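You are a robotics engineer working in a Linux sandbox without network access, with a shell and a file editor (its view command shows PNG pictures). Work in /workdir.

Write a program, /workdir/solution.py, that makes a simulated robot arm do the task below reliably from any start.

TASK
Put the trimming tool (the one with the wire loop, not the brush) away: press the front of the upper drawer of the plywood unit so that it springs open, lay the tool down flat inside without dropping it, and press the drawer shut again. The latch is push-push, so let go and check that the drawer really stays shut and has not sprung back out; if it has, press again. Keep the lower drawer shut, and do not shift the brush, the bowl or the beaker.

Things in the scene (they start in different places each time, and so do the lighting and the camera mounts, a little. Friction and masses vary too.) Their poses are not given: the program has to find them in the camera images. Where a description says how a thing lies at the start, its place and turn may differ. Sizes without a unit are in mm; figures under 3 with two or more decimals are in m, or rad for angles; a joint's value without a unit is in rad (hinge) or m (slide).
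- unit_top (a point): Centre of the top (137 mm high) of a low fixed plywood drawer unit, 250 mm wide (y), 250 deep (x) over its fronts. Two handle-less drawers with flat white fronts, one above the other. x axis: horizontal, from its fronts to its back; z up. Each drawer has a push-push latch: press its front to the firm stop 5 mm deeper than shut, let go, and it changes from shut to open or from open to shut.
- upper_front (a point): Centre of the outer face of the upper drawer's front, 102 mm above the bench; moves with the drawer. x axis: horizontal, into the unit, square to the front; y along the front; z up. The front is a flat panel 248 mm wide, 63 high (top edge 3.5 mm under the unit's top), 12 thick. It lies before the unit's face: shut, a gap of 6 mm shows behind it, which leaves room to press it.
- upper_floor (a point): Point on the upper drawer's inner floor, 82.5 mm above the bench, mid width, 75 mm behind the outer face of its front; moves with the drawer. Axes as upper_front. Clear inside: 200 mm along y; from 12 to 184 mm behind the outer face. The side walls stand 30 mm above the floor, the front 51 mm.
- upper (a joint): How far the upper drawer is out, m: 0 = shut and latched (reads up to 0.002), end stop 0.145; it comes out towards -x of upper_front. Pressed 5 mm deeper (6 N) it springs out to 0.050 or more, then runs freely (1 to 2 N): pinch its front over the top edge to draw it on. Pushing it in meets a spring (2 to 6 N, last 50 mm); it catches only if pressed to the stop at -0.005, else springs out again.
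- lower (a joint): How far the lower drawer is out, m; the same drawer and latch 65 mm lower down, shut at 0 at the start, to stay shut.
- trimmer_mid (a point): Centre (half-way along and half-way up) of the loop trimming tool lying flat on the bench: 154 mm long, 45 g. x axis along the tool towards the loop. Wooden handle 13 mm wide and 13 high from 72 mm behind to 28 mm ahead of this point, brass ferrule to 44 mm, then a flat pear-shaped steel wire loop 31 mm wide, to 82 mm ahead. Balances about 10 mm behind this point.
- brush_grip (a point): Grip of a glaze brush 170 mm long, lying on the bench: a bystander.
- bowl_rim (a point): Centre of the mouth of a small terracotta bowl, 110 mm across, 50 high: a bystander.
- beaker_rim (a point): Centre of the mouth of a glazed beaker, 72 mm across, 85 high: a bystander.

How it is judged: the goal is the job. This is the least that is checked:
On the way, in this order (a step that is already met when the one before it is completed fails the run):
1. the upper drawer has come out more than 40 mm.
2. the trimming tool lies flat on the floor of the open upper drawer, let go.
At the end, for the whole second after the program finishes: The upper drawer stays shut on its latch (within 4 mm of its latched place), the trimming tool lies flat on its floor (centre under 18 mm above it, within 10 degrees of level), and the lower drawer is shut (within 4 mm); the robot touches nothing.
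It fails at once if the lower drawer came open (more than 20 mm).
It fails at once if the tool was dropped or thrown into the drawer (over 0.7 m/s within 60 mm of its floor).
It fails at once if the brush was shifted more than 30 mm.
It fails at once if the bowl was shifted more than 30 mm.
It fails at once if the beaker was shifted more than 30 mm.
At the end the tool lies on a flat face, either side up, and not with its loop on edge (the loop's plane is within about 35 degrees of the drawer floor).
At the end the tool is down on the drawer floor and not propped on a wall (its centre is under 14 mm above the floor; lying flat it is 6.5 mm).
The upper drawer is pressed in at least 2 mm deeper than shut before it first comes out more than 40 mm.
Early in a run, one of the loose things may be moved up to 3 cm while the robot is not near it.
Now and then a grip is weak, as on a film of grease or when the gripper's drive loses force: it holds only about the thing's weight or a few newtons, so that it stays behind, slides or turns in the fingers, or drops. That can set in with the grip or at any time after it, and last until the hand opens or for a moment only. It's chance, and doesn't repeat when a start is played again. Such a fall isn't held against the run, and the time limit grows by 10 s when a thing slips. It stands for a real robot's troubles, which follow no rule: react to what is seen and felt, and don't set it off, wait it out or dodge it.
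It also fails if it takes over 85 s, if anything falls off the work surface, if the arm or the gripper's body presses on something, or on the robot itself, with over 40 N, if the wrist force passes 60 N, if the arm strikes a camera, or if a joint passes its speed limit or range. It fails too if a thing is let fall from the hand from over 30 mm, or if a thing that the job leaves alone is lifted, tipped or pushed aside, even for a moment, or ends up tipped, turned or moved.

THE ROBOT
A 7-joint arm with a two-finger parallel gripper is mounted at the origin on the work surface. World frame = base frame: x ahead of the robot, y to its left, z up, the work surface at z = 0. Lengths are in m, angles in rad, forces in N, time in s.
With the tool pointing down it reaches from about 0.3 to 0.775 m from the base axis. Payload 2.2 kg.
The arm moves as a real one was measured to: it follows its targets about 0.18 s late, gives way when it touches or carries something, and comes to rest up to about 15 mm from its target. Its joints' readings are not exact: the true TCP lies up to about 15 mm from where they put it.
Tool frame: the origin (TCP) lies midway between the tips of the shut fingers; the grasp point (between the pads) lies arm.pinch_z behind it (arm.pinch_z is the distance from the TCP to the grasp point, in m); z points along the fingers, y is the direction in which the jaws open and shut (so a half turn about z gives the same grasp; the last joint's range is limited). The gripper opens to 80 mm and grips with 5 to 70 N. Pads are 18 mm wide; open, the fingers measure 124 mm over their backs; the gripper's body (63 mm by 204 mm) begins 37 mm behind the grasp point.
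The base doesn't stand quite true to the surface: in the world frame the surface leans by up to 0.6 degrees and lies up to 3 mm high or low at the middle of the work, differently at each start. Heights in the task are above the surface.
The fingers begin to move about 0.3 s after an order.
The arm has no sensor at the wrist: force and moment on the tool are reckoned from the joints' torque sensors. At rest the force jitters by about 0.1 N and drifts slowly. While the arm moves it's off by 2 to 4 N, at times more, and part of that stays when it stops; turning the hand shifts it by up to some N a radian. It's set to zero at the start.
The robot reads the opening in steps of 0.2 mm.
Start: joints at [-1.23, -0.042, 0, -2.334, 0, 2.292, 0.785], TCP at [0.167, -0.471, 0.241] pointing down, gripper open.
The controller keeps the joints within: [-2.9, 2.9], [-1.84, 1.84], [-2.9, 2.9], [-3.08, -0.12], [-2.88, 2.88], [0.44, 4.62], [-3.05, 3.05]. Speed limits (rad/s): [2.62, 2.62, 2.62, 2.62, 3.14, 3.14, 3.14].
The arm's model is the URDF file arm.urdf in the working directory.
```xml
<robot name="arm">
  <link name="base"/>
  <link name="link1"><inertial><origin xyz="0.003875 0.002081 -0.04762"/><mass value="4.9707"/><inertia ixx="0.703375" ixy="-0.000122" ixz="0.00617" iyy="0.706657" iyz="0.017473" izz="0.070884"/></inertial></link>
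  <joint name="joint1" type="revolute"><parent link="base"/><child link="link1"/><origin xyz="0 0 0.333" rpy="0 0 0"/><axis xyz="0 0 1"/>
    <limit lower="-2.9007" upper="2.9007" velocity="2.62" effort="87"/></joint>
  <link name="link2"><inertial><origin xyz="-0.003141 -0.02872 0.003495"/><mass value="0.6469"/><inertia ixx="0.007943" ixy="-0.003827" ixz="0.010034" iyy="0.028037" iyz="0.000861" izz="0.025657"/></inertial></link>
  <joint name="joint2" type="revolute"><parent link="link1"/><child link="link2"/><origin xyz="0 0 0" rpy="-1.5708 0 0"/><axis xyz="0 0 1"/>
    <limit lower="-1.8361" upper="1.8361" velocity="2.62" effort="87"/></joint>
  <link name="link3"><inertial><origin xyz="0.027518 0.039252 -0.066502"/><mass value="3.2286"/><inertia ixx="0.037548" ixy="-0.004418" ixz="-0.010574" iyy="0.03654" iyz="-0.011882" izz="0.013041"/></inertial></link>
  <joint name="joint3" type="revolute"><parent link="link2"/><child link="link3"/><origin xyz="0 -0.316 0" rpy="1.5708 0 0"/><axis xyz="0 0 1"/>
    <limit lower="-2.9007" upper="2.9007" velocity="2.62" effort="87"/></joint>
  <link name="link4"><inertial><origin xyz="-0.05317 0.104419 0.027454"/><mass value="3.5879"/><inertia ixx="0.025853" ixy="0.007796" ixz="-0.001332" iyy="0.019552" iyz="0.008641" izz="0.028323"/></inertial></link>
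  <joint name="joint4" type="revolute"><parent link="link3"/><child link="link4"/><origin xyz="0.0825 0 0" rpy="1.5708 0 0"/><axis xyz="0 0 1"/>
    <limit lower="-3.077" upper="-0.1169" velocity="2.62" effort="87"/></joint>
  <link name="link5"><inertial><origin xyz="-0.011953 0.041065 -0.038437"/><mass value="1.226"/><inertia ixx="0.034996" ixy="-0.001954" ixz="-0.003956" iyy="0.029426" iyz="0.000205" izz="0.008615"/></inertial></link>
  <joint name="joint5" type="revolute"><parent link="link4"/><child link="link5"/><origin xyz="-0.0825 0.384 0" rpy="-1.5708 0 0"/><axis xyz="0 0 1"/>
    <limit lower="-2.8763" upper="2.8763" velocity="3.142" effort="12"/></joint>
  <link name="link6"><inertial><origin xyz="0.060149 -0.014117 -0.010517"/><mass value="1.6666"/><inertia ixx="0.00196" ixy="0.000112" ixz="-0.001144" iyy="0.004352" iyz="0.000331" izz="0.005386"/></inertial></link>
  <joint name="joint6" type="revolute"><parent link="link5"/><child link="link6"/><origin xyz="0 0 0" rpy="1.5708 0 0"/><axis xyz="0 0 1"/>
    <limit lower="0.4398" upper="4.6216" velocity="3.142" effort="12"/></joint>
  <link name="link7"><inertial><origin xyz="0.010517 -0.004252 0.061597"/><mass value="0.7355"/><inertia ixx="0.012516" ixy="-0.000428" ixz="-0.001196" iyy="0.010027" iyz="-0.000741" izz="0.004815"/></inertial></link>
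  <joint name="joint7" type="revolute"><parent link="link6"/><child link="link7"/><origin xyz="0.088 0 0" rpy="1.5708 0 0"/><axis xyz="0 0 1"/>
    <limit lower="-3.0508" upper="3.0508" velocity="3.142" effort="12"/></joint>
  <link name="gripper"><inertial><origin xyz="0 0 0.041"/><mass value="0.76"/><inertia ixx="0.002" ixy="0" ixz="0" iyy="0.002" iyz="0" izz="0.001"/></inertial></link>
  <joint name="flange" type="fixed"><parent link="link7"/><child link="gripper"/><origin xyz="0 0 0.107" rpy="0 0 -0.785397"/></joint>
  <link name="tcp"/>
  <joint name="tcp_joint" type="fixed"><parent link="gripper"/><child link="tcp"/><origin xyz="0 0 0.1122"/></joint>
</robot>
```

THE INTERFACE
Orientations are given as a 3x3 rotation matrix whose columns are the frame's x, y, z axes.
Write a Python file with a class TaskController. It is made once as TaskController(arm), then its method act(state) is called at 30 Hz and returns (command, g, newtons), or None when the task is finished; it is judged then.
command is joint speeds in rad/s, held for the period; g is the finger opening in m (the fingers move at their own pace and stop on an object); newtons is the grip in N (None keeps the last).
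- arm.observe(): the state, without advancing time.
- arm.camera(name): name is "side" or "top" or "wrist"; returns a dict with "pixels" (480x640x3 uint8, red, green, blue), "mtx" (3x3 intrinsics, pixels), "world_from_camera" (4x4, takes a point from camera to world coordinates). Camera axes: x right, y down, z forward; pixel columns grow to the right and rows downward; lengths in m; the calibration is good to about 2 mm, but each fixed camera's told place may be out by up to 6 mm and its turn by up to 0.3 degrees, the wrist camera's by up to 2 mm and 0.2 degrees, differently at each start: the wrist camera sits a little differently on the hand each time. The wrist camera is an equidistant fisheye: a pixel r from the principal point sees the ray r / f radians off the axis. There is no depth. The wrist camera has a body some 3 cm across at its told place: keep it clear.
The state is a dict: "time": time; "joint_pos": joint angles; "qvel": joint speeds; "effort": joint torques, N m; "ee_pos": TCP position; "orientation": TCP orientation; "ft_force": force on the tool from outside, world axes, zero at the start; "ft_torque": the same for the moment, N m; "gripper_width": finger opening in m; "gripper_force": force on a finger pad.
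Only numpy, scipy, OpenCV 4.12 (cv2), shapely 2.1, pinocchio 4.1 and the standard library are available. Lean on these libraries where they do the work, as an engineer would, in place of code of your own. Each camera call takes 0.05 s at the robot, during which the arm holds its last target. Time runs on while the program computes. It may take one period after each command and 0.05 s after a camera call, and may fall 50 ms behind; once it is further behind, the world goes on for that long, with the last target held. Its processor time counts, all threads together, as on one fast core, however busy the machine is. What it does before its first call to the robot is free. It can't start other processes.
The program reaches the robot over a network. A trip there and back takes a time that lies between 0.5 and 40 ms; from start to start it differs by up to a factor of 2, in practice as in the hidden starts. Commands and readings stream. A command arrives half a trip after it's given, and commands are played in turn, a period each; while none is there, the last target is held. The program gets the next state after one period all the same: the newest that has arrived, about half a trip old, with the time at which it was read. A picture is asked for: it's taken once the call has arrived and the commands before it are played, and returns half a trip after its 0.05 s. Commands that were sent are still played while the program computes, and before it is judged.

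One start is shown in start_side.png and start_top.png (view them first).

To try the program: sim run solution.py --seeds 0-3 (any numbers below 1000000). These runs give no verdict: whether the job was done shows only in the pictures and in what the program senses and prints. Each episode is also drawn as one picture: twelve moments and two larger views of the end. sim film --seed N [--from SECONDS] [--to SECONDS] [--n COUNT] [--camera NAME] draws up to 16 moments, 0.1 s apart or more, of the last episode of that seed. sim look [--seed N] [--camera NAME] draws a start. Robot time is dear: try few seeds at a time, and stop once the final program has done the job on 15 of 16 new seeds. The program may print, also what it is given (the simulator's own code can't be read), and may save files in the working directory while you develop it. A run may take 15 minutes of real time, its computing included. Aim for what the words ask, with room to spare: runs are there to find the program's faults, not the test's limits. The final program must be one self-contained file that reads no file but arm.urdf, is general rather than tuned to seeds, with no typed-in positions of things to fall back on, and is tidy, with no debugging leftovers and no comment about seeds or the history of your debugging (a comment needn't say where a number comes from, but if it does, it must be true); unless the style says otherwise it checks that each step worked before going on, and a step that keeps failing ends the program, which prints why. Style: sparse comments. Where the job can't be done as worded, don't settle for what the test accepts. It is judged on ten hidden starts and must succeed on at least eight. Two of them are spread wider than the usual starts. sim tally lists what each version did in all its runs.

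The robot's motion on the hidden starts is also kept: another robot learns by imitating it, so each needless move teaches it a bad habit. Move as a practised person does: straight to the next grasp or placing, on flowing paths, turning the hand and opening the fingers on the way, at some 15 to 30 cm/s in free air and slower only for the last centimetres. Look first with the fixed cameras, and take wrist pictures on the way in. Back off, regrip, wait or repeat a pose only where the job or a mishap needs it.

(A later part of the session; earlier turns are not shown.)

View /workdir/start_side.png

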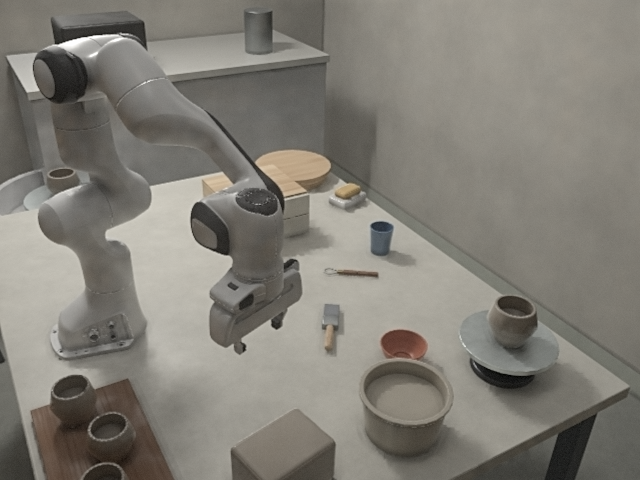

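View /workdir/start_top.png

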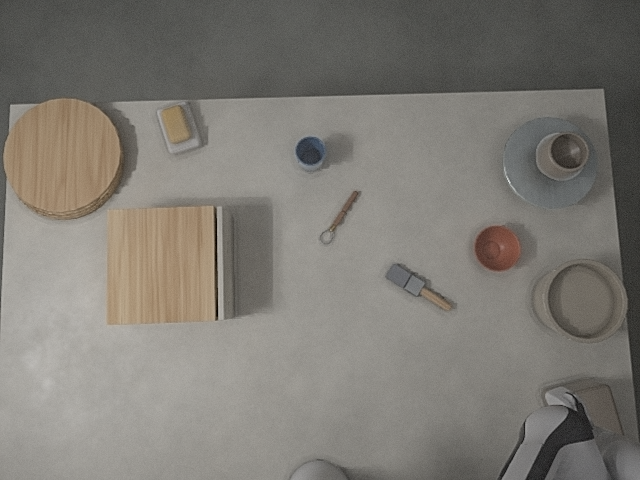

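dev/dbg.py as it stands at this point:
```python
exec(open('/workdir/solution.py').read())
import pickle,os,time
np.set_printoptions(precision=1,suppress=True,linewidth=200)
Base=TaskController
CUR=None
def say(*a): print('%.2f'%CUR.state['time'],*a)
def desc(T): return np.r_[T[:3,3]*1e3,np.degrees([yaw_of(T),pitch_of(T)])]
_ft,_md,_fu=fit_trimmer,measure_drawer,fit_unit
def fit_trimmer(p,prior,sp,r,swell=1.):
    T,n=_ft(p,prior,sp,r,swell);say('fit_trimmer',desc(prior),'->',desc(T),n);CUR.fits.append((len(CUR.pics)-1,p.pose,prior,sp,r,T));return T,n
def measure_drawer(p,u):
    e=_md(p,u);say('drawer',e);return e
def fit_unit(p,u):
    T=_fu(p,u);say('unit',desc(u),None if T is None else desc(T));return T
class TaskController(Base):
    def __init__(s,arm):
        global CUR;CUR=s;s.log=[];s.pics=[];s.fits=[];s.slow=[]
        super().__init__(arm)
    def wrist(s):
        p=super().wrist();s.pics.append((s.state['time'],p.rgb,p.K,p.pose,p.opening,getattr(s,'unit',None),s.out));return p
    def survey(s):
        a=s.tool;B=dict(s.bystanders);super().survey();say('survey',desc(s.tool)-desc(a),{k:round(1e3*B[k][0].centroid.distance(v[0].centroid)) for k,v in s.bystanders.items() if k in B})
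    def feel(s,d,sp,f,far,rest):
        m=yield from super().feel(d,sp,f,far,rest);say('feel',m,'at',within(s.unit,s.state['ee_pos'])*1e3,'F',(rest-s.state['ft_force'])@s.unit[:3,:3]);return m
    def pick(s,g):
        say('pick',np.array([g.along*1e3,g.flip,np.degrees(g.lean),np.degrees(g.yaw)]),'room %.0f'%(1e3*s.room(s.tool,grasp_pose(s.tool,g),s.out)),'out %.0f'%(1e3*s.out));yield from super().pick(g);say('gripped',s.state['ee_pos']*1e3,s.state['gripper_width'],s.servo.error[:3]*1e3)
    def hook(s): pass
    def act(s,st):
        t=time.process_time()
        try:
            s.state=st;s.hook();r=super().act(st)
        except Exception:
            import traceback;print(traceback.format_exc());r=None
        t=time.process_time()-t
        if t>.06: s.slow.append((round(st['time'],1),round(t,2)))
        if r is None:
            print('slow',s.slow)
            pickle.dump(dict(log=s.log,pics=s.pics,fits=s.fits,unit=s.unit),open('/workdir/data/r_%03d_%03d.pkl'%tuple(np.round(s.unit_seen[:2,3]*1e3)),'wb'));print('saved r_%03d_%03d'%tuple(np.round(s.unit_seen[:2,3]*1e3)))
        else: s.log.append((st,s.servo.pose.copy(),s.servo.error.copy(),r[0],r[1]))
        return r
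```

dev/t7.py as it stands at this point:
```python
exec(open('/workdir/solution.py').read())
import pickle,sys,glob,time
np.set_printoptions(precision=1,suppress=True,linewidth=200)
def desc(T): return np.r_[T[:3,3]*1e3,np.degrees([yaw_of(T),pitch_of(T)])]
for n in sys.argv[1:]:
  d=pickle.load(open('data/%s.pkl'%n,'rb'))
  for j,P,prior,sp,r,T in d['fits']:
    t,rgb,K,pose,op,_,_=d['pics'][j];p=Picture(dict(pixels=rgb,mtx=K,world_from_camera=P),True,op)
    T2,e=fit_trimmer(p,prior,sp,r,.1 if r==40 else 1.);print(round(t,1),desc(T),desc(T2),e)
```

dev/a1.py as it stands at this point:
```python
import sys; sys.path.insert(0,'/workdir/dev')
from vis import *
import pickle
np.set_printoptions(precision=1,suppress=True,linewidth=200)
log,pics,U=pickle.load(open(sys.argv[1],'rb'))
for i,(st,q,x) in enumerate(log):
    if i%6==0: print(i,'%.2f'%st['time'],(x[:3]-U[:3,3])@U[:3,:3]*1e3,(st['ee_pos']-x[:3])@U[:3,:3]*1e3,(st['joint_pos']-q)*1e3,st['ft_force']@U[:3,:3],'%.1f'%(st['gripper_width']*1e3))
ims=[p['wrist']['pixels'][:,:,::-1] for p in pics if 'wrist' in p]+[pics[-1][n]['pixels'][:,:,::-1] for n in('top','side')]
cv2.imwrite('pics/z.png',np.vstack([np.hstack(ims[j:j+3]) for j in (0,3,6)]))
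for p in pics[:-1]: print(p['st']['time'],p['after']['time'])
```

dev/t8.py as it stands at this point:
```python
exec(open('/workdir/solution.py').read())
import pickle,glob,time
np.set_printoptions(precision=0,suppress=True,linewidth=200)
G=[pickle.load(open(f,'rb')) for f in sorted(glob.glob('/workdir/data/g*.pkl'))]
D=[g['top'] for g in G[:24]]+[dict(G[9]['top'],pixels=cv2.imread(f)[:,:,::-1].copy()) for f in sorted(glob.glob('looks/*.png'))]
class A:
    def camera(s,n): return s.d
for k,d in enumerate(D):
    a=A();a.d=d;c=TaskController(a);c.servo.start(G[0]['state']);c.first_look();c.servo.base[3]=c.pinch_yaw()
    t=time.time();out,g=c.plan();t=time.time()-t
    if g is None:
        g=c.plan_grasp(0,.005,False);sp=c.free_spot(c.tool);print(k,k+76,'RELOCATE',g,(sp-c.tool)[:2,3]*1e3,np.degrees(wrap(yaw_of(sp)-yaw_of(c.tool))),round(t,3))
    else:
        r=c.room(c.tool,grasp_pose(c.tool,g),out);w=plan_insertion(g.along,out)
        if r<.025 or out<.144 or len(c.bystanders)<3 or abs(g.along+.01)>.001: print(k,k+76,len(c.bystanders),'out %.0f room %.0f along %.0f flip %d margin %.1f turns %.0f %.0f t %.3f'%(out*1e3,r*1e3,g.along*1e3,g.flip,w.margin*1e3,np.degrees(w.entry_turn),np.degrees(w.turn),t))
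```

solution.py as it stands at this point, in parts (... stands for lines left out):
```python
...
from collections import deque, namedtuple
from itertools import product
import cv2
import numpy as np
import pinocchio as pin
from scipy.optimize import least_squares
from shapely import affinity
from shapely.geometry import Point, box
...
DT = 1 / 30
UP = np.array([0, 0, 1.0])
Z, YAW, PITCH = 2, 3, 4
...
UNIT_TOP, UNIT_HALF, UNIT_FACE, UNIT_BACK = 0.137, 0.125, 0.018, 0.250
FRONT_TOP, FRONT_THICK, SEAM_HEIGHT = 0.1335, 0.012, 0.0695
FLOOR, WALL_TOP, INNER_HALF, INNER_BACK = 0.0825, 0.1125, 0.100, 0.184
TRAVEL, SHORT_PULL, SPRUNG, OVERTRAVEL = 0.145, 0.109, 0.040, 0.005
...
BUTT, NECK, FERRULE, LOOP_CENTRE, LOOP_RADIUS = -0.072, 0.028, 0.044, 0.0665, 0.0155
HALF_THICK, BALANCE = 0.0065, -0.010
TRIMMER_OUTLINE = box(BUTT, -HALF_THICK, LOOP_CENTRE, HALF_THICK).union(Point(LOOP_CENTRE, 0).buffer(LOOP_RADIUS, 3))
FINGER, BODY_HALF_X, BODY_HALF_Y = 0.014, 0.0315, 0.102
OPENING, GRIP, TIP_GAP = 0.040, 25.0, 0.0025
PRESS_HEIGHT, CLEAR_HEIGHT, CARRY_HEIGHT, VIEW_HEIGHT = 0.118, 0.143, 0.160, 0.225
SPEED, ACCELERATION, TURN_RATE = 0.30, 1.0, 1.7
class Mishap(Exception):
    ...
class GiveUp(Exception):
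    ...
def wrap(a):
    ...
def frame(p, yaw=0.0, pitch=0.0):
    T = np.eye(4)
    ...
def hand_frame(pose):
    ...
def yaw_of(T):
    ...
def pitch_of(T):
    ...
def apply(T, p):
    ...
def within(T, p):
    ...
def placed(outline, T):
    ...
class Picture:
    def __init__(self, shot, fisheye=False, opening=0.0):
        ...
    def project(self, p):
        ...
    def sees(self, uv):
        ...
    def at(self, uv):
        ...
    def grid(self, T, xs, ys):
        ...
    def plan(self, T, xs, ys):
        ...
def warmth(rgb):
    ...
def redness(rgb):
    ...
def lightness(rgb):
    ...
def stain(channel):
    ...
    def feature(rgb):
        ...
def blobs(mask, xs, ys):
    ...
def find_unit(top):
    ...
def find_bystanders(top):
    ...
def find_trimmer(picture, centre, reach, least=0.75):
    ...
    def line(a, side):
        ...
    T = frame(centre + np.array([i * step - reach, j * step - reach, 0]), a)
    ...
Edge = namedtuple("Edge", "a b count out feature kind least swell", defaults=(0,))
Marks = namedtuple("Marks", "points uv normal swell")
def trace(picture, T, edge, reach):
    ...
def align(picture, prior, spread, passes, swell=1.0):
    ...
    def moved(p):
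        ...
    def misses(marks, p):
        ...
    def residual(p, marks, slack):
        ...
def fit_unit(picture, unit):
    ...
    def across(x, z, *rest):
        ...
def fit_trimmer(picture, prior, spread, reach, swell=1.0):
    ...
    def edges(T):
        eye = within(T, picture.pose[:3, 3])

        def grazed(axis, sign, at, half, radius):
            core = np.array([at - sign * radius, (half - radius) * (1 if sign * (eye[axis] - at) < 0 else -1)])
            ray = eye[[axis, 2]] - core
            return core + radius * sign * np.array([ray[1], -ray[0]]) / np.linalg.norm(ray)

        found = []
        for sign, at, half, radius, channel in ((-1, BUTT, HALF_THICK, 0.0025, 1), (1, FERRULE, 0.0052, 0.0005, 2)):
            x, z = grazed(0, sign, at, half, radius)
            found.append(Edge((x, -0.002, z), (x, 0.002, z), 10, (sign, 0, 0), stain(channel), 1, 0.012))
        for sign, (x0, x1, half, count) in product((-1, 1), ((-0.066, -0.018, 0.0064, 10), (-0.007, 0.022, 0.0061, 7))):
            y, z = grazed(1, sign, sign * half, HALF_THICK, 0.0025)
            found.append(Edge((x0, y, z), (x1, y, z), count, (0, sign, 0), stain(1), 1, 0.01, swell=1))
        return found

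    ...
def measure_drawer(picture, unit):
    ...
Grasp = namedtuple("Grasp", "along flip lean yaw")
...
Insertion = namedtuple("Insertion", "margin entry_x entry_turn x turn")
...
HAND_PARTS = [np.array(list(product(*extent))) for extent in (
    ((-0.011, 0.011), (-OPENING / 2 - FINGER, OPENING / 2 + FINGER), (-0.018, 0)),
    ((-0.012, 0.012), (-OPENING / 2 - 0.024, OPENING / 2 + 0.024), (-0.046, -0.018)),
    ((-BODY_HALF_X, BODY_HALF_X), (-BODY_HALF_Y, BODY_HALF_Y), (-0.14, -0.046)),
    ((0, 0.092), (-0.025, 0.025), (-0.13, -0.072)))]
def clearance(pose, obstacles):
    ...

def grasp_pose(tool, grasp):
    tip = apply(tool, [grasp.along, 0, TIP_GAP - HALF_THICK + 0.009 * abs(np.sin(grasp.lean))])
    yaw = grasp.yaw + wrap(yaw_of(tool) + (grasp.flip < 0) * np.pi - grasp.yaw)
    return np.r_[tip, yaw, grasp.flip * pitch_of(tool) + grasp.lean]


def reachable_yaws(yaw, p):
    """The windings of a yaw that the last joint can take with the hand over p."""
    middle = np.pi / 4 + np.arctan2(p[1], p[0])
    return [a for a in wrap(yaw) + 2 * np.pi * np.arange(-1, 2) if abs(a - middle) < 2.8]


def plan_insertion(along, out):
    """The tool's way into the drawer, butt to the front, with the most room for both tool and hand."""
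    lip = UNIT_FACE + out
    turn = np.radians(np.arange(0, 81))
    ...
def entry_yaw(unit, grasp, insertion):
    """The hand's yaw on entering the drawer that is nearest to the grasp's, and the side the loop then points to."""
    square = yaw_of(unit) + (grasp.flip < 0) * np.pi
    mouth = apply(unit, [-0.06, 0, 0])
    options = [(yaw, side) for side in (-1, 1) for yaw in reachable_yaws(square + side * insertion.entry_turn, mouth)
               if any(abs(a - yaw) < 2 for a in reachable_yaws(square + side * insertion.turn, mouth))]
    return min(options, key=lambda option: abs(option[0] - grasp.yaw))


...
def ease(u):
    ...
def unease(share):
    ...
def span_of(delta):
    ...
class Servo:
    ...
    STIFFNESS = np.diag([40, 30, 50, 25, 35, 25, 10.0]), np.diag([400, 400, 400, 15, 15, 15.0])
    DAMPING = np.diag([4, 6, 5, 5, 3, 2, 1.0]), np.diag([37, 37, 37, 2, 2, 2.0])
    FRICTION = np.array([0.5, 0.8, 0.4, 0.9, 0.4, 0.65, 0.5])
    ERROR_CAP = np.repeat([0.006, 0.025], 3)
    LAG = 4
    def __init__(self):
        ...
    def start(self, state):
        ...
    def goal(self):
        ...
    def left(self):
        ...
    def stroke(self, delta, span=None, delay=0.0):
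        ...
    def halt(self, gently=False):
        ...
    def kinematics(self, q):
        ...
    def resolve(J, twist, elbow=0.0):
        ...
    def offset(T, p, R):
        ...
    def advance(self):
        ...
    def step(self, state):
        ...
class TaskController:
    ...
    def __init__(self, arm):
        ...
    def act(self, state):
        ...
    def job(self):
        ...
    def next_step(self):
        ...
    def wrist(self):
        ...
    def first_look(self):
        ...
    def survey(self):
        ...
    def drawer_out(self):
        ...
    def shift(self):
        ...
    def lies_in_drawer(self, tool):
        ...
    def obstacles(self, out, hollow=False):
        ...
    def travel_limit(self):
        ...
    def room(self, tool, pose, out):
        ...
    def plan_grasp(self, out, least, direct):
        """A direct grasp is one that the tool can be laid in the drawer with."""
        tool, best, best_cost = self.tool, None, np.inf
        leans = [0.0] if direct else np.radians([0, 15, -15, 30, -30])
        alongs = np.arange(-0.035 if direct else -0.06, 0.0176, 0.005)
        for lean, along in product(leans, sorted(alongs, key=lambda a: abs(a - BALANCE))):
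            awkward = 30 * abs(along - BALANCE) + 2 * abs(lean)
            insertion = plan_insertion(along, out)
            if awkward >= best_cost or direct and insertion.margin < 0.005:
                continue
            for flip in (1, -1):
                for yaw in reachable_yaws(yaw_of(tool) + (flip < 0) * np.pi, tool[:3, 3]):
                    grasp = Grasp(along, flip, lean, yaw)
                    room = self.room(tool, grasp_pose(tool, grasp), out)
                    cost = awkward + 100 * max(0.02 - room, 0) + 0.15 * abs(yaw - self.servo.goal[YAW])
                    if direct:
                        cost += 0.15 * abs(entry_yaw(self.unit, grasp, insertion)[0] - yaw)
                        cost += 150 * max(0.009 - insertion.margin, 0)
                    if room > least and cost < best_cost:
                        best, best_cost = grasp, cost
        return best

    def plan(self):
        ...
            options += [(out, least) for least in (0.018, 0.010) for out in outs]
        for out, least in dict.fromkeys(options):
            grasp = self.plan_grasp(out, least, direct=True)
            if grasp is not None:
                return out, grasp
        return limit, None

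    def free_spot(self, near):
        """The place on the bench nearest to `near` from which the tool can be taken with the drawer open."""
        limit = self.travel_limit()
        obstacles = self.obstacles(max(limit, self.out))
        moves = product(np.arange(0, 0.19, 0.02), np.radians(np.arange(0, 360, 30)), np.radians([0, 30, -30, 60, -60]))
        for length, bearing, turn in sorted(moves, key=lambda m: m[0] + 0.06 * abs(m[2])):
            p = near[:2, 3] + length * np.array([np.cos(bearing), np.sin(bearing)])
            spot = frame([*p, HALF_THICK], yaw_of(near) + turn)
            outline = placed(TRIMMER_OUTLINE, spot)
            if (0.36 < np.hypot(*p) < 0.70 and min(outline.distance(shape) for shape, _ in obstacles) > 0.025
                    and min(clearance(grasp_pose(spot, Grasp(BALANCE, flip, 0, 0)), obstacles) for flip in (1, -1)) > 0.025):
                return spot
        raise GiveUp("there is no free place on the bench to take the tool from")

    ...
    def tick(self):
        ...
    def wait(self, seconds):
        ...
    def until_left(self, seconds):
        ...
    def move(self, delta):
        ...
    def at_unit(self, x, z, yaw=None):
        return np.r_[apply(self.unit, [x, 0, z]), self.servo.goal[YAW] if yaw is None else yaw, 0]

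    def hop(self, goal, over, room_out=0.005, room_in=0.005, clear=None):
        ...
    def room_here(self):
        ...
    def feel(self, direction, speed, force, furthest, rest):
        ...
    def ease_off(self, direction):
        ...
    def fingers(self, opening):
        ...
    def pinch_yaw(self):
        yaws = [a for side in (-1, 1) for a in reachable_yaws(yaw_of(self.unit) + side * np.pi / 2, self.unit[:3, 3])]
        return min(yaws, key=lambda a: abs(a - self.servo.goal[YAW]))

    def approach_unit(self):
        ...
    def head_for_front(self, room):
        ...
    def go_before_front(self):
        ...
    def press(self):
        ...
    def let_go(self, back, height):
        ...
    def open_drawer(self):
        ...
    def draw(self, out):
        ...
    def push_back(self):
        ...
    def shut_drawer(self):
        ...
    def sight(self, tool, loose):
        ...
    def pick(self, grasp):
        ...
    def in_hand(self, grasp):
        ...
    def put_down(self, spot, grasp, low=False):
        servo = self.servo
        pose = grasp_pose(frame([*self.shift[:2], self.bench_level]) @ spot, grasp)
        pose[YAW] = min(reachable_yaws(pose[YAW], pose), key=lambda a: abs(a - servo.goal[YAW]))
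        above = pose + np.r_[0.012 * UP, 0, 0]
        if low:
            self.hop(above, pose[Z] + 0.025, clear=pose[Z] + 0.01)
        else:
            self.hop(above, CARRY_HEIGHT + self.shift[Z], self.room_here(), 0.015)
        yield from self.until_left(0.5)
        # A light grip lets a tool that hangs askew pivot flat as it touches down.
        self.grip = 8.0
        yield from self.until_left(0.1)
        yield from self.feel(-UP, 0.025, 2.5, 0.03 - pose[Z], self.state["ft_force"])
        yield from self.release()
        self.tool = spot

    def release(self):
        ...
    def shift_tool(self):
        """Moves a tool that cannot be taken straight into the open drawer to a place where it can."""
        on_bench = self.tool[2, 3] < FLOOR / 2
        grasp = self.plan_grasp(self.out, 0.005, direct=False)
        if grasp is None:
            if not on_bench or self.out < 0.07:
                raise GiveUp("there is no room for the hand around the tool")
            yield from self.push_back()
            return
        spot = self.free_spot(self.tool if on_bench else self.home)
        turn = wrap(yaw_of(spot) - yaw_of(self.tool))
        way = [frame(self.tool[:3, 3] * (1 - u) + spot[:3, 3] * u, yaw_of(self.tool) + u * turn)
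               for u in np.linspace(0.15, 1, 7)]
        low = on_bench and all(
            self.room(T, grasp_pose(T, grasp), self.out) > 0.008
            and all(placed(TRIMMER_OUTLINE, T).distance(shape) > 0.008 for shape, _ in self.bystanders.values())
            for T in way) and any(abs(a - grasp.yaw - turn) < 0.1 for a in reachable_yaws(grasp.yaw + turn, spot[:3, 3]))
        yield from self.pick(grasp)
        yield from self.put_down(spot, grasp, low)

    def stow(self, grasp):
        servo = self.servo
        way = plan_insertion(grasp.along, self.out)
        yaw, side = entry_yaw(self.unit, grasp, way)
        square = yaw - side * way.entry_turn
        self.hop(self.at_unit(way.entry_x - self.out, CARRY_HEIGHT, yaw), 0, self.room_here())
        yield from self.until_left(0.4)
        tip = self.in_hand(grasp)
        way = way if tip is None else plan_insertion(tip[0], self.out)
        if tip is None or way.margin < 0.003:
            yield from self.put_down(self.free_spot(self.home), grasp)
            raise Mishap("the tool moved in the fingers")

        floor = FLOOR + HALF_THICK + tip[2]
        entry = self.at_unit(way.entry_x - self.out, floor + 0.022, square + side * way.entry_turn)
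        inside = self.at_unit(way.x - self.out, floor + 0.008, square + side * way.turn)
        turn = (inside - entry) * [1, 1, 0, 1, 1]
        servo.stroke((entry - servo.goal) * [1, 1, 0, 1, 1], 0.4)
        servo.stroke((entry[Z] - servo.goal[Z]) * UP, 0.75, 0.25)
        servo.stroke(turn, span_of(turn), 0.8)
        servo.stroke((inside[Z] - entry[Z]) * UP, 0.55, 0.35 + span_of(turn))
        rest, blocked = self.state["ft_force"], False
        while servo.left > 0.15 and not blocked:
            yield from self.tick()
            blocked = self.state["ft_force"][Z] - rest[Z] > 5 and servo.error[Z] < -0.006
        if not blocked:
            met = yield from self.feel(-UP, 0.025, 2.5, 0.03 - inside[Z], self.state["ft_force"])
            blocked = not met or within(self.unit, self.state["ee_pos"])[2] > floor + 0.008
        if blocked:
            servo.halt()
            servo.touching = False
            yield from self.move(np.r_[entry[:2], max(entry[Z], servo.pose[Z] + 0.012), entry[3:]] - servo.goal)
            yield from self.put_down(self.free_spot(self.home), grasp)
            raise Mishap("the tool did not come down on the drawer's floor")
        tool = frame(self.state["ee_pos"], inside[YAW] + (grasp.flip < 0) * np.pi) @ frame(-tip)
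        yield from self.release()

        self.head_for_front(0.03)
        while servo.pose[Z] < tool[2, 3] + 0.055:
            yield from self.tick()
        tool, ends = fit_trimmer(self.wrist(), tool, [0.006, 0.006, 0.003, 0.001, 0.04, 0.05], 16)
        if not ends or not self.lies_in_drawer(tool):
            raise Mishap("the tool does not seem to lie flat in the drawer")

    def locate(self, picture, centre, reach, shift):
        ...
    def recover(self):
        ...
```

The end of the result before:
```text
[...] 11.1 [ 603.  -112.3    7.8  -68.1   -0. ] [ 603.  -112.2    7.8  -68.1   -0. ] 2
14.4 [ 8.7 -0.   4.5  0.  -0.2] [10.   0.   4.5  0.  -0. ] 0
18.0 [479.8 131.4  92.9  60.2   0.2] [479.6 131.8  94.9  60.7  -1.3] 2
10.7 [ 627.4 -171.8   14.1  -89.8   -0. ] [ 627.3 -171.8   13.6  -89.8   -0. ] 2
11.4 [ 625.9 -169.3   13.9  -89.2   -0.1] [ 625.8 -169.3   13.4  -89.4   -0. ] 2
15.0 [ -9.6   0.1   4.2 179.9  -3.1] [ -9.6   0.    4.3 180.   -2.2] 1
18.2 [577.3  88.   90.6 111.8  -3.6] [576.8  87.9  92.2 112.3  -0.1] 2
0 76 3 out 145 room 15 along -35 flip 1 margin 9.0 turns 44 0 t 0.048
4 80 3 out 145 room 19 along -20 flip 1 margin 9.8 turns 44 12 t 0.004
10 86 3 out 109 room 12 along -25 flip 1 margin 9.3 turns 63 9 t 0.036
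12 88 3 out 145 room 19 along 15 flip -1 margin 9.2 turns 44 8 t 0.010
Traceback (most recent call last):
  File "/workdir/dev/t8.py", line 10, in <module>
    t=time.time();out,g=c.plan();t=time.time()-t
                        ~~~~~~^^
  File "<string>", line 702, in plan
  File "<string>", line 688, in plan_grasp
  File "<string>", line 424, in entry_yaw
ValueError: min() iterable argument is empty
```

```bash
cd /workdir; cat > dev/exp3.py <<'E'
exec(open('/workdir/dev/dbg.py').read())
Dbg=TaskController
class TaskController(Dbg):
    def job(s):
        S=s.servo;S.start(s.state);s.first_look();s.opening=.04
        for n,flip in enumerate((1,-1)):
            yaw=min(reachable_yaws(yaw_of(s.tool)+(flip<0)*np.pi,s.tool[:3,3]),key=lambda a:abs(a-S.goal[3]));g=Grasp(-.01,flip,0,yaw)
            s.hop(grasp_pose(s.tool,g)+np.r_[0,0,.115,0,0],.13,clear=.05);yield from s.wait(S.left+.4)
            T=s.sight(s.tool,False);s.tool=T;sp=[.003,.003,.005,.001,.003,.03]
            S.stroke(grasp_pose(T,g)+np.r_[0,0,.02,0,0]-S.goal,.9);yield from s.until_left(.35);say('down');fit_trimmer(s.wrist(),T,sp,12)
            yield from s.wait(.8);say('still 20');fit_trimmer(s.wrist(),T,sp,12)
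            yield from s.feel(-UP,.02,2.5,.05,s.state['ft_force']);say('TRUE centre',round(s.state['ee_pos'][2]*1e3+6.5,1));s.ease_off(-UP)
            yield from s.move(.055*UP);S.touching=False;yield from s.wait(.3);say('still 55');fit_trimmer(s.wrist(),T,sp,12)
E
sed -i 's/CUR.fits.append/CUR.fits.append/' dev/dbg.py; sim run dev/exp3.py --seeds 2-5 | grep -v -e feel -e peaks -e drawn | sed 's/fit_trimmer .*->//'
```

```text
seed 2: ran (16.22 s, 0.08 s of it while the program computed)
  printed:
    3.32  [ 604.  -113.5    8.9  -68.    -0. ] 2
    3.97 down
    3.97  [ 603.5 -111.9    8.1  -67.9   -0. ] 2
    4.85 still 20
    4.85  [ 603.  -111.8   11.2  -67.9   -0. ] 1
    6.30 TRUE centre 13.3
    7.37 still 55
    7.37  [ 602.9 -111.9    9.1  -68.1   -0. ] 2
    10.62  [ 605.3 -116.4   13.2  -68.1   -0. ] 2
    11.26 down
    11.26  [ 604.7 -115.3   12.6  -68.    -0. ] 2
    12.13 still 20
    12.13  [ 604.  -113.9    9.1  -67.8   -0. ] 1
    13.78 TRUE centre 13.3
    14.84 still 55
    14.84  [ 604.3 -114.7   13.1  -68.    -0. ] 2
    slow [(0.0, 0.14)]
    saved r_483_186
seed 3: ran (16.27 s, 0.07 s of it while the program computed)
  printed:
    3.24  [ 627.7 -170.5    9.9  -88.9   -0. ] 2
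    3.89 down
    3.89  [ 626.8 -169.2    9.8  -89.    -0. ] 2
    4.78 still 20
    4.78  [ 625.4 -167.1   12.6  -89.3   -0. ] 1
    6.28 TRUE centre 13.0
    7.35 still 55
    7.35  [ 625.8 -168.2    8.9  -89.3   -0. ] 1
    10.60  [ 626.1 -170.5   13.5  -89.4   -0. ] 2
    11.24 down
    11.24  [ 625.8 -169.2   13.4  -89.3   -0. ] 2
    12.12 still 20
    12.12  [ 625.3 -167.8   10.1  -89.2   -0. ] 1
    13.81 TRUE centre 13.0
    14.88 still 55
    14.88  [ 625.7 -168.6   13.4  -89.2   -0. ] 2
    slow [(0.0, 0.13)]
    saved r_563_139
seed 4: ran (8.73 s, 0.07 s of it while the program computed)
  printed:
    3.41  [627.9 -86.2  14.   30.9   0. ] 2
    4.06 down
    4.06  [626.8 -85.5  13.6  31.1  -0. ] 2
    4.94 still 20
    4.94  [624.9 -85.1  14.9  31.4  -0. ] 1
    6.26 TRUE centre 17.8
    7.33 still 55
    7.33  [625.3 -86.   12.6  31.3  -0. ] 2
    Traceback (most recent call last):
      File "<string>", line 31, in act
      File "<string>", line 560, in act
      File "/workdir/dev/exp3.py", line 7, in job
        yaw=min(reachable_yaws(yaw_of(s.tool)+(flip<0)*np.pi,s.tool[:3,3]),key=lambda a:abs(a-S.goal[3]));g=Grasp(-.01,flip,0,yaw)
    ValueError: min() iterable argument is empty
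    
    slow [(0.0, 0.13)]
    saved r_500_203
seed 5: ran (15.24 s, 0.07 s of it while the program computed)
  printed:
    2.41  [ 438.1 -217.     6.   -39.6   -0. ] 2
    3.06 down
    3.06  [ 437.3 -215.3    5.2  -39.5   -0. ] 2
    3.95 still 20
    3.95  [ 436.  -213.5    8.9  -39.5   -0. ] 1
    5.27 TRUE centre 9.8
    6.33 still 55
    6.33  [ 436.2 -214.2    4.2  -39.4   -0. ] 2
    9.58  [ 435.8 -214.4    9.4  -39.7   -0. ] 2
    10.23 down
    10.23  [ 435.6 -213.1    9.5  -39.4   -0. ] 2
    11.12 still 20
    11.12  [ 435.3 -211.7    6.   -39.4   -0. ] 1
    12.78 TRUE centre 9.9
    13.84 still 55
    13.84  [ 435.6 -212.5    9.4  -39.4   -0. ] 2
    slow [(0.0, 0.13)]
    saved r_481_267
4 run
```

```bash
cd /workdir; cat > dev/t9.py <<'E'
exec(open('/workdir/solution.py').read())
import pickle
ims=[]
for n,z in (('r_483_186',.0133),('r_481_267',.0098)):
  d=pickle.load(open('data/%s.pkl'%n,'rb'))
  for k in (0,3,2,4,7,6):
    j,P,prior,sp,r,T=d['fits'][k]
    t,rgb,K,pose,op,_,_=d['pics'][j];p=Picture(dict(pixels=rgb,mtx=K,world_from_camera=P),True,op)
    T=T.copy();c=P[:3,3];a=apply(T,[.06 if k<4 else -.07,0,0]);T[2,3]=z
    xs=np.arange(-.082,.088,.00016);ys=np.arange(-.012,.012,.00016)
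    im=p.plan(T@frame([0,0,.0055]),xs,ys)[:,:,::-1].astype(np.uint8).copy()
    for x in (BUTT,-.013,NECK,FERRULE,.082): im[int((x-xs[0])/.00016),::3]=(0,255,0)
    ims.append(im);print(n,k,within(T,c).round(3))
cv2.imwrite('pics/z.png',np.hstack(ims))
E
python3 dev/t9.py
```

View /workdir/pics/z.png

```text
r_483_186 0 [ 0.058 -0.019  0.197]
r_483_186 3 [0.064 0.002 0.14 ]
r_483_186 2 [ 0.063 -0.     0.103]
r_483_186 4 [-0.086 -0.002  0.199]
r_483_186 7 [-0.078  0.001  0.139]
r_483_186 6 [-0.078 -0.     0.108]
r_481_267 0 [0.045 0.001 0.201]
r_481_267 3 [ 0.066 -0.001  0.14 ]
r_481_267 2 [ 0.065 -0.001  0.104]
r_481_267 4 [-0.079 -0.001  0.199]
r_481_267 7 [-0.08  -0.001  0.14 ]
r_481_267 6 [-0.08  -0.001  0.107]
```

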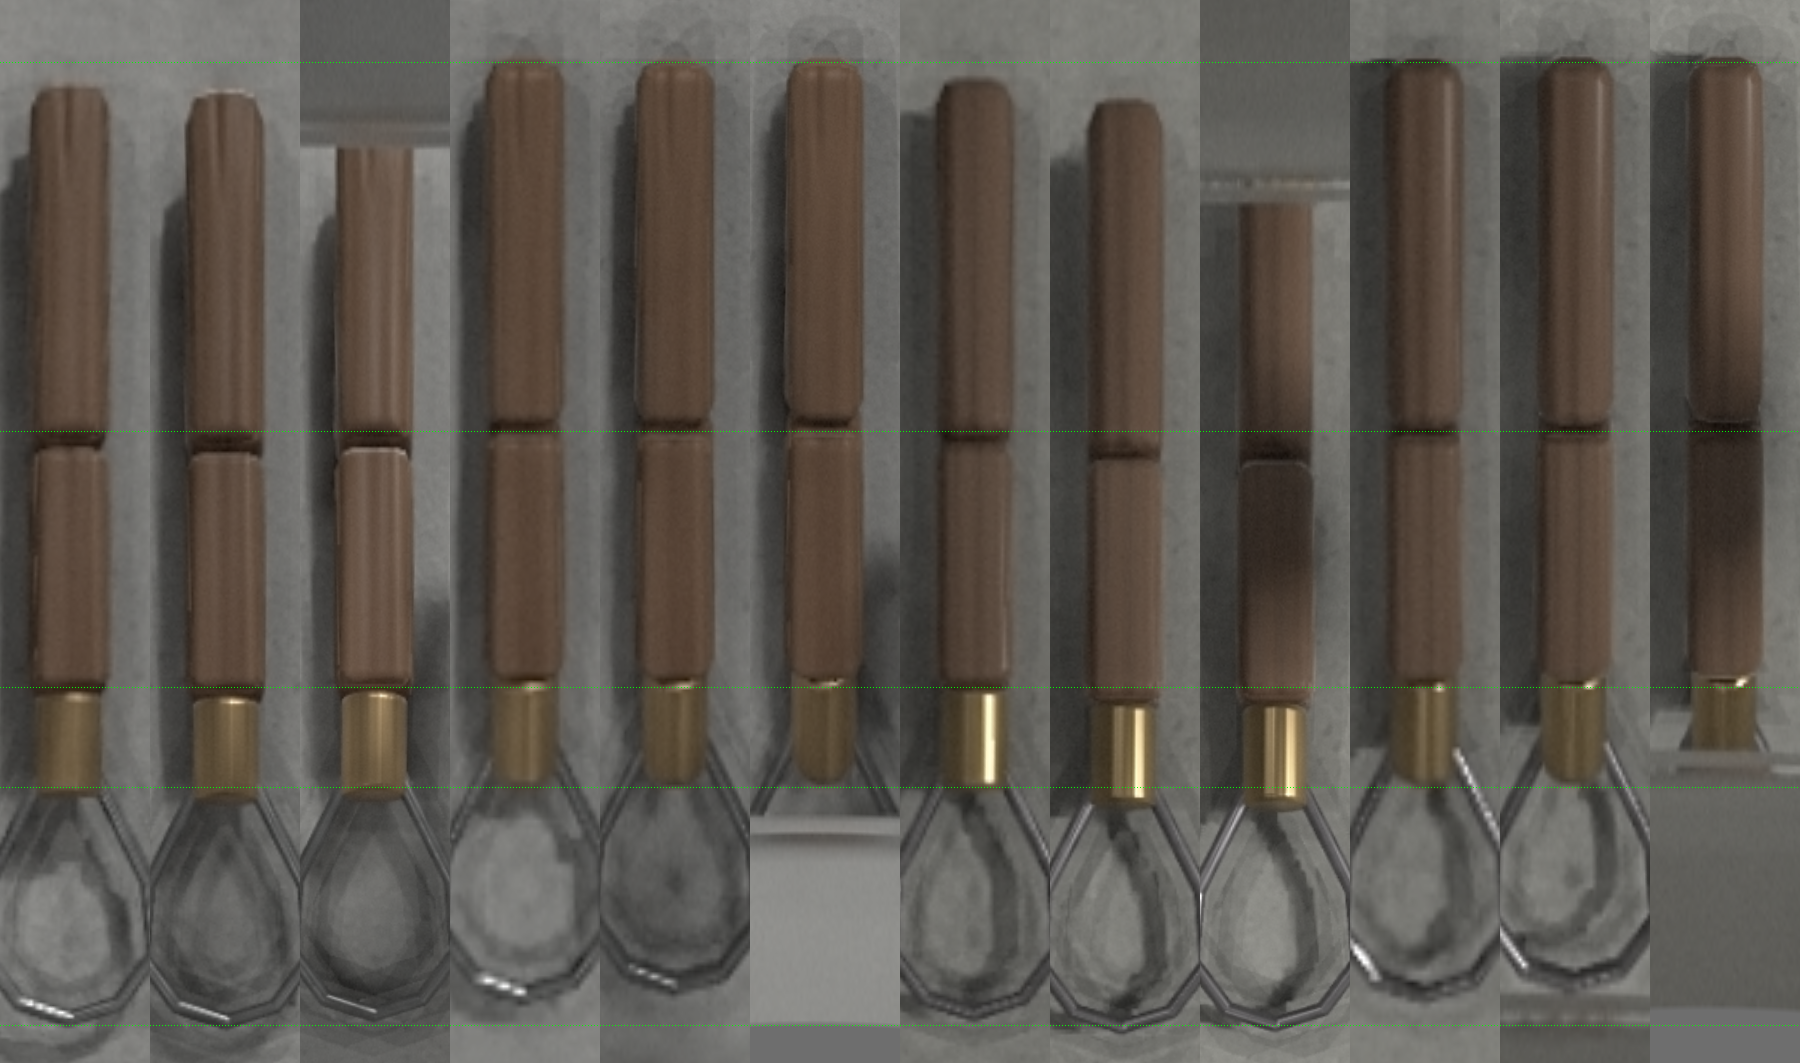

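```bash
cd /workdir; python3 - <<'E'
exec(open('dev/ed.py').read())
rep("(-1, BUTT, HALF_THICK, 0.0025, 1)","(-1, BUTT, 0.006, 0.006, 1)")
rep('''def reachable_yaws(yaw, p):
    """The windings of a yaw that the last joint can take with the hand over p."""
    middle = np.pi / 4 + np.arctan2(p[1], p[0])
    return [a for a in wrap(yaw) + 2 * np.pi * np.arange(-1, 2) if abs(a - middle) < 2.8]
''','''def yaw_range(p):
    """What the last joint allows with the hand over p."""
    middle = np.pi / 4 + np.arctan2(p[1], p[0])
    return middle - 2.85, middle + 2.85


def reachable(yaw, p):
    """The winding of a yaw that the hand can take over p, or None."""
    low, high = yaw_range(p)
    yaw = low + (yaw - low) % (2 * np.pi)
    return yaw if yaw < high else None
''')
rep('''    options = [(yaw, side) for side in (-1, 1) for yaw in reachable_yaws(square + side * insertion.entry_turn, mouth)
               if any(abs(a - yaw) < 2 for a in reachable_yaws(square + side * insertion.turn, mouth))]
    return min(options, key=lambda option: abs(option[0] - grasp.yaw))
''','''    options = [(np.inf, 0)]
    for side in (-1, 1):
        entry, end = (reachable(square + side * turn, mouth) for turn in (insertion.entry_turn, insertion.turn))
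        if entry is not None and end is not None and abs(entry - end) < np.pi:
            options.append((entry, side))
    return min(options, key=lambda option: abs(option[0] - grasp.yaw))
''')
rep('''                for yaw in reachable_yaws(yaw_of(tool) + (flip < 0) * np.pi, tool[:3, 3]):
''','''                yaw = reachable(yaw_of(tool) + (flip < 0) * np.pi, tool[:3, 3])
                if yaw is not None:
''')
rep("def free_spot(self, near):","def free_spot(self, near, grasp):")
rep('''            if (0.36 < np.hypot(*p) < 0.70 and min(outline.distance(shape) for shape, _ in obstacles) > 0.025
                    and min(clearance(grasp_pose(spot, Grasp(BALANCE, flip, 0, 0)), obstacles) for flip in (1, -1)) > 0.025):
                return spot
''','''            pose = grasp_pose(spot, grasp)
            if (0.36 < np.hypot(*p) < 0.70 and reachable(pose[YAW], pose) is not None
                    and min(outline.distance(shape) for shape, _ in obstacles) > 0.025
                    and clearance(pose, self.obstacles(self.out)) > 0.025
                    and all(clearance(grasp_pose(spot, Grasp(BALANCE, flip, 0, 0)), obstacles) > 0.025 for flip in (1, -1))):
                return spot
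''')
s=s.replace("self.free_spot(self.home)","self.free_spot(self.home, grasp)")
rep("self.free_spot(self.tool if on_bench else self.home)","self.free_spot(self.tool if on_bench else self.home, grasp)")
rep('''        return np.r_[apply(self.unit, [x, 0, z]), self.servo.goal[YAW] if yaw is None else yaw, 0]
''','''        p = apply(self.unit, [x, 0, z])
        return np.r_[p, np.clip(self.servo.goal[YAW], *yaw_range(p)) if yaw is None else yaw, 0]
''')
rep('''        yaws = [a for side in (-1, 1) for a in reachable_yaws(yaw_of(self.unit) + side * np.pi / 2, self.unit[:3, 3])]
        return min(yaws, key''','''        yaws = [reachable(yaw_of(self.unit) + side * np.pi / 2, self.unit[:3, 3]) for side in (-1, 1)]
        return min((a for a in yaws if a is not None), key''')
rep('''        pose = grasp_pose(frame([*self.shift[:2], self.bench_level]) @ spot, grasp)
        pose[YAW] = min(reachable_yaws(pose[YAW], pose), key=lambda a: abs(a - servo.goal[YAW]))
''','''        pose = grasp_pose(spot, grasp)
        pose[YAW] = reachable(pose[YAW], pose)
        pose[:3] += [*self.shift[:2], self.bench_level]
''')
rep('''        low = on_bench and all(''','''        lowest, highest = yaw_range(spot[:3, 3])
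        low = on_bench and lowest < grasp.yaw + turn < highest and all(''')
rep('''            for T in way) and any(abs(a - grasp.yaw - turn) < 0.1 for a in reachable_yaws(grasp.yaw + turn, spot[:3, 3]))''','''            for T in way)''')
save()
E
grep -n reachable_yaws solution.py; python3 dev/t7.py r_483_186 r_563_139 r_500_203 r_481_267 | cut -d']' -f2- | paste - - - - | tr -s ' '; sed -i 's/c.free_spot(c.tool)/c.free_spot(c.tool,g)/' dev/t8.py; python3 dev/t8.py
```

```text
 [ 603.8 -113.9 12.2 -68. -0. ] 2	 [ 603.3 -112.3 11.2 -67.9 -0. ] 2	 [ 603. -111.8 11.2 -67.9 -0. ] 1	 [ 603. -112.2 12. -68.1 -0. ] 2
 [ 605.2 -116.2 13.7 -68.1 -0. ] 2	 [ 604.6 -115.1 13. -68. -0. ] 2	 [ 603.9 -113.7 9. -67.8 -0. ] 1	 [ 604.3 -114.5 13.3 -68. -0. ] 2
 [ 627.2 -170.6 13.2 -88.9 0. ] 2	 [ 626.4 -169.3 12.8 -89. 0. ] 2	 [ 625.4 -167.1 12.6 -89.3 -0. ] 1	 [ 625.8 -168.6 12. -89.3 -0. ] 2
 [ 626.1 -170.3 13.9 -89.4 -0. ] 2	 [ 625.8 -169. 13.7 -89.2 -0. ] 2	 [ 625.3 -167.6 9.9 -89.2 -0. ] 1	 [ 625.7 -168.4 13.6 -89.3 -0. ] 2
 [627.6 -85.9 17. 31. 0. ] 2	 [626.8 -85.2 16.5 31.1 0. ] 2	 [624.9 -85.1 14.9 31.4 -0. ] 1	 [625.7 -85.8 15.6 31.3 -0. ] 2
 [ 438.2 -217. 9. -39.6 -0. ] 2	 [ 437.5 -215.3 8.2 -39.5 -0. ] 2	 [ 436. -213.5 8.9 -39.5 -0. ] 1	 [ 436.6 -214.5 7.3 -39.4 -0. ] 2
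 [ 435.7 -214.3 9.6 -39.7 -0. ] 2	 [ 435.4 -212.9 9.8 -39.4 -0. ] 2	 [ 435.1 -211.6 5.9 -39.4 -0. ] 1	 [ 435.4 -212.4 9.7 -39.4 -0. ] 2
0 76 3 out 145 room 15 along -35 flip 1 margin 9.0 turns 44 0 t 0.042
4 80 3 out 145 room 19 along -20 flip 1 margin 9.8 turns 44 12 t 0.004
10 86 3 out 109 room 12 along -25 flip 1 margin 9.3 turns 63 9 t 0.035
12 88 3 out 145 room 19 along 15 flip -1 margin 9.2 turns 44 8 t 0.010
13 89 3 out 145 room 23 along -30 flip 1 margin 9.0 turns 44 6 t 0.009
14 90 3 out 145 room 21 along -10 flip -1 margin 11.1 turns 44 18 t 0.002
16 92 3 out 133 room 21 along -10 flip -1 margin 10.3 turns 51 15 t 0.011
22 98 3 out 145 room 18 along 15 flip -1 margin 9.2 turns 44 8 t 0.005
23 99 3 out 133 room 21 along 10 flip -1 margin 9.0 turns 51 0 t 0.010
26 102 3 out 145 room 24 along -10 flip -1 margin 11.1 turns 44 18 t 0.005
28 104 3 out 145 room 21 along -25 flip 1 margin 9.3 turns 44 9 t 0.004
30 106 3 out 145 room 20 along -15 flip -1 margin 10.5 turns 44 15 t 0.004
32 108 3 out 121 room 20 along -15 flip -1 margin 9.7 turns 57 11 t 0.021
33 109 RELOCATE Grasp(along=np.float64(-0.06), flip=1, lean=np.float64(-0.5235987755982988), yaw=np.float64(-0.4439258376527695)) [ 0. 40.] -29.999999999999993 0.065
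38 114 3 out 115 room 79 along -10 flip 1 margin 9.0 turns 60 0 t 0.007
40 116 3 out 133 room 19 along -35 flip -1 margin 9.0 turns 51 0 t 0.019
41 117 3 out 109 room 12 along 0 flip 1 margin 5.8 turns 63 0 t 0.064
46 122 RELOCATE Grasp(along=np.float64(-0.06), flip=-1, lean=np.float64(0.2617993877991494), yaw=np.float64(-1.5871813926885414)) [-35. -20.] 0.0 0.064
48 124 RELOCATE Grasp(along=np.float64(-0.030000000000000013), flip=-1, lean=np.float64(0.0), yaw=np.float64(1.5262812103308856)) [-20.  35.] 0.0 0.065
51 127 3 out 145 room 17 along -10 flip -1 margin 11.1 turns 44 18 t 0.048
53 129 3 out 145 room 20 along 0 flip -1 margin 10.8 turns 44 16 t 0.010
54 130 3 out 145 room 21 along -10 flip 1 margin 11.1 turns 44 18 t 0.005
63 139 3 out 121 room 13 along 10 flip 1 margin 6.7 turns 57 0 t 0.058
```

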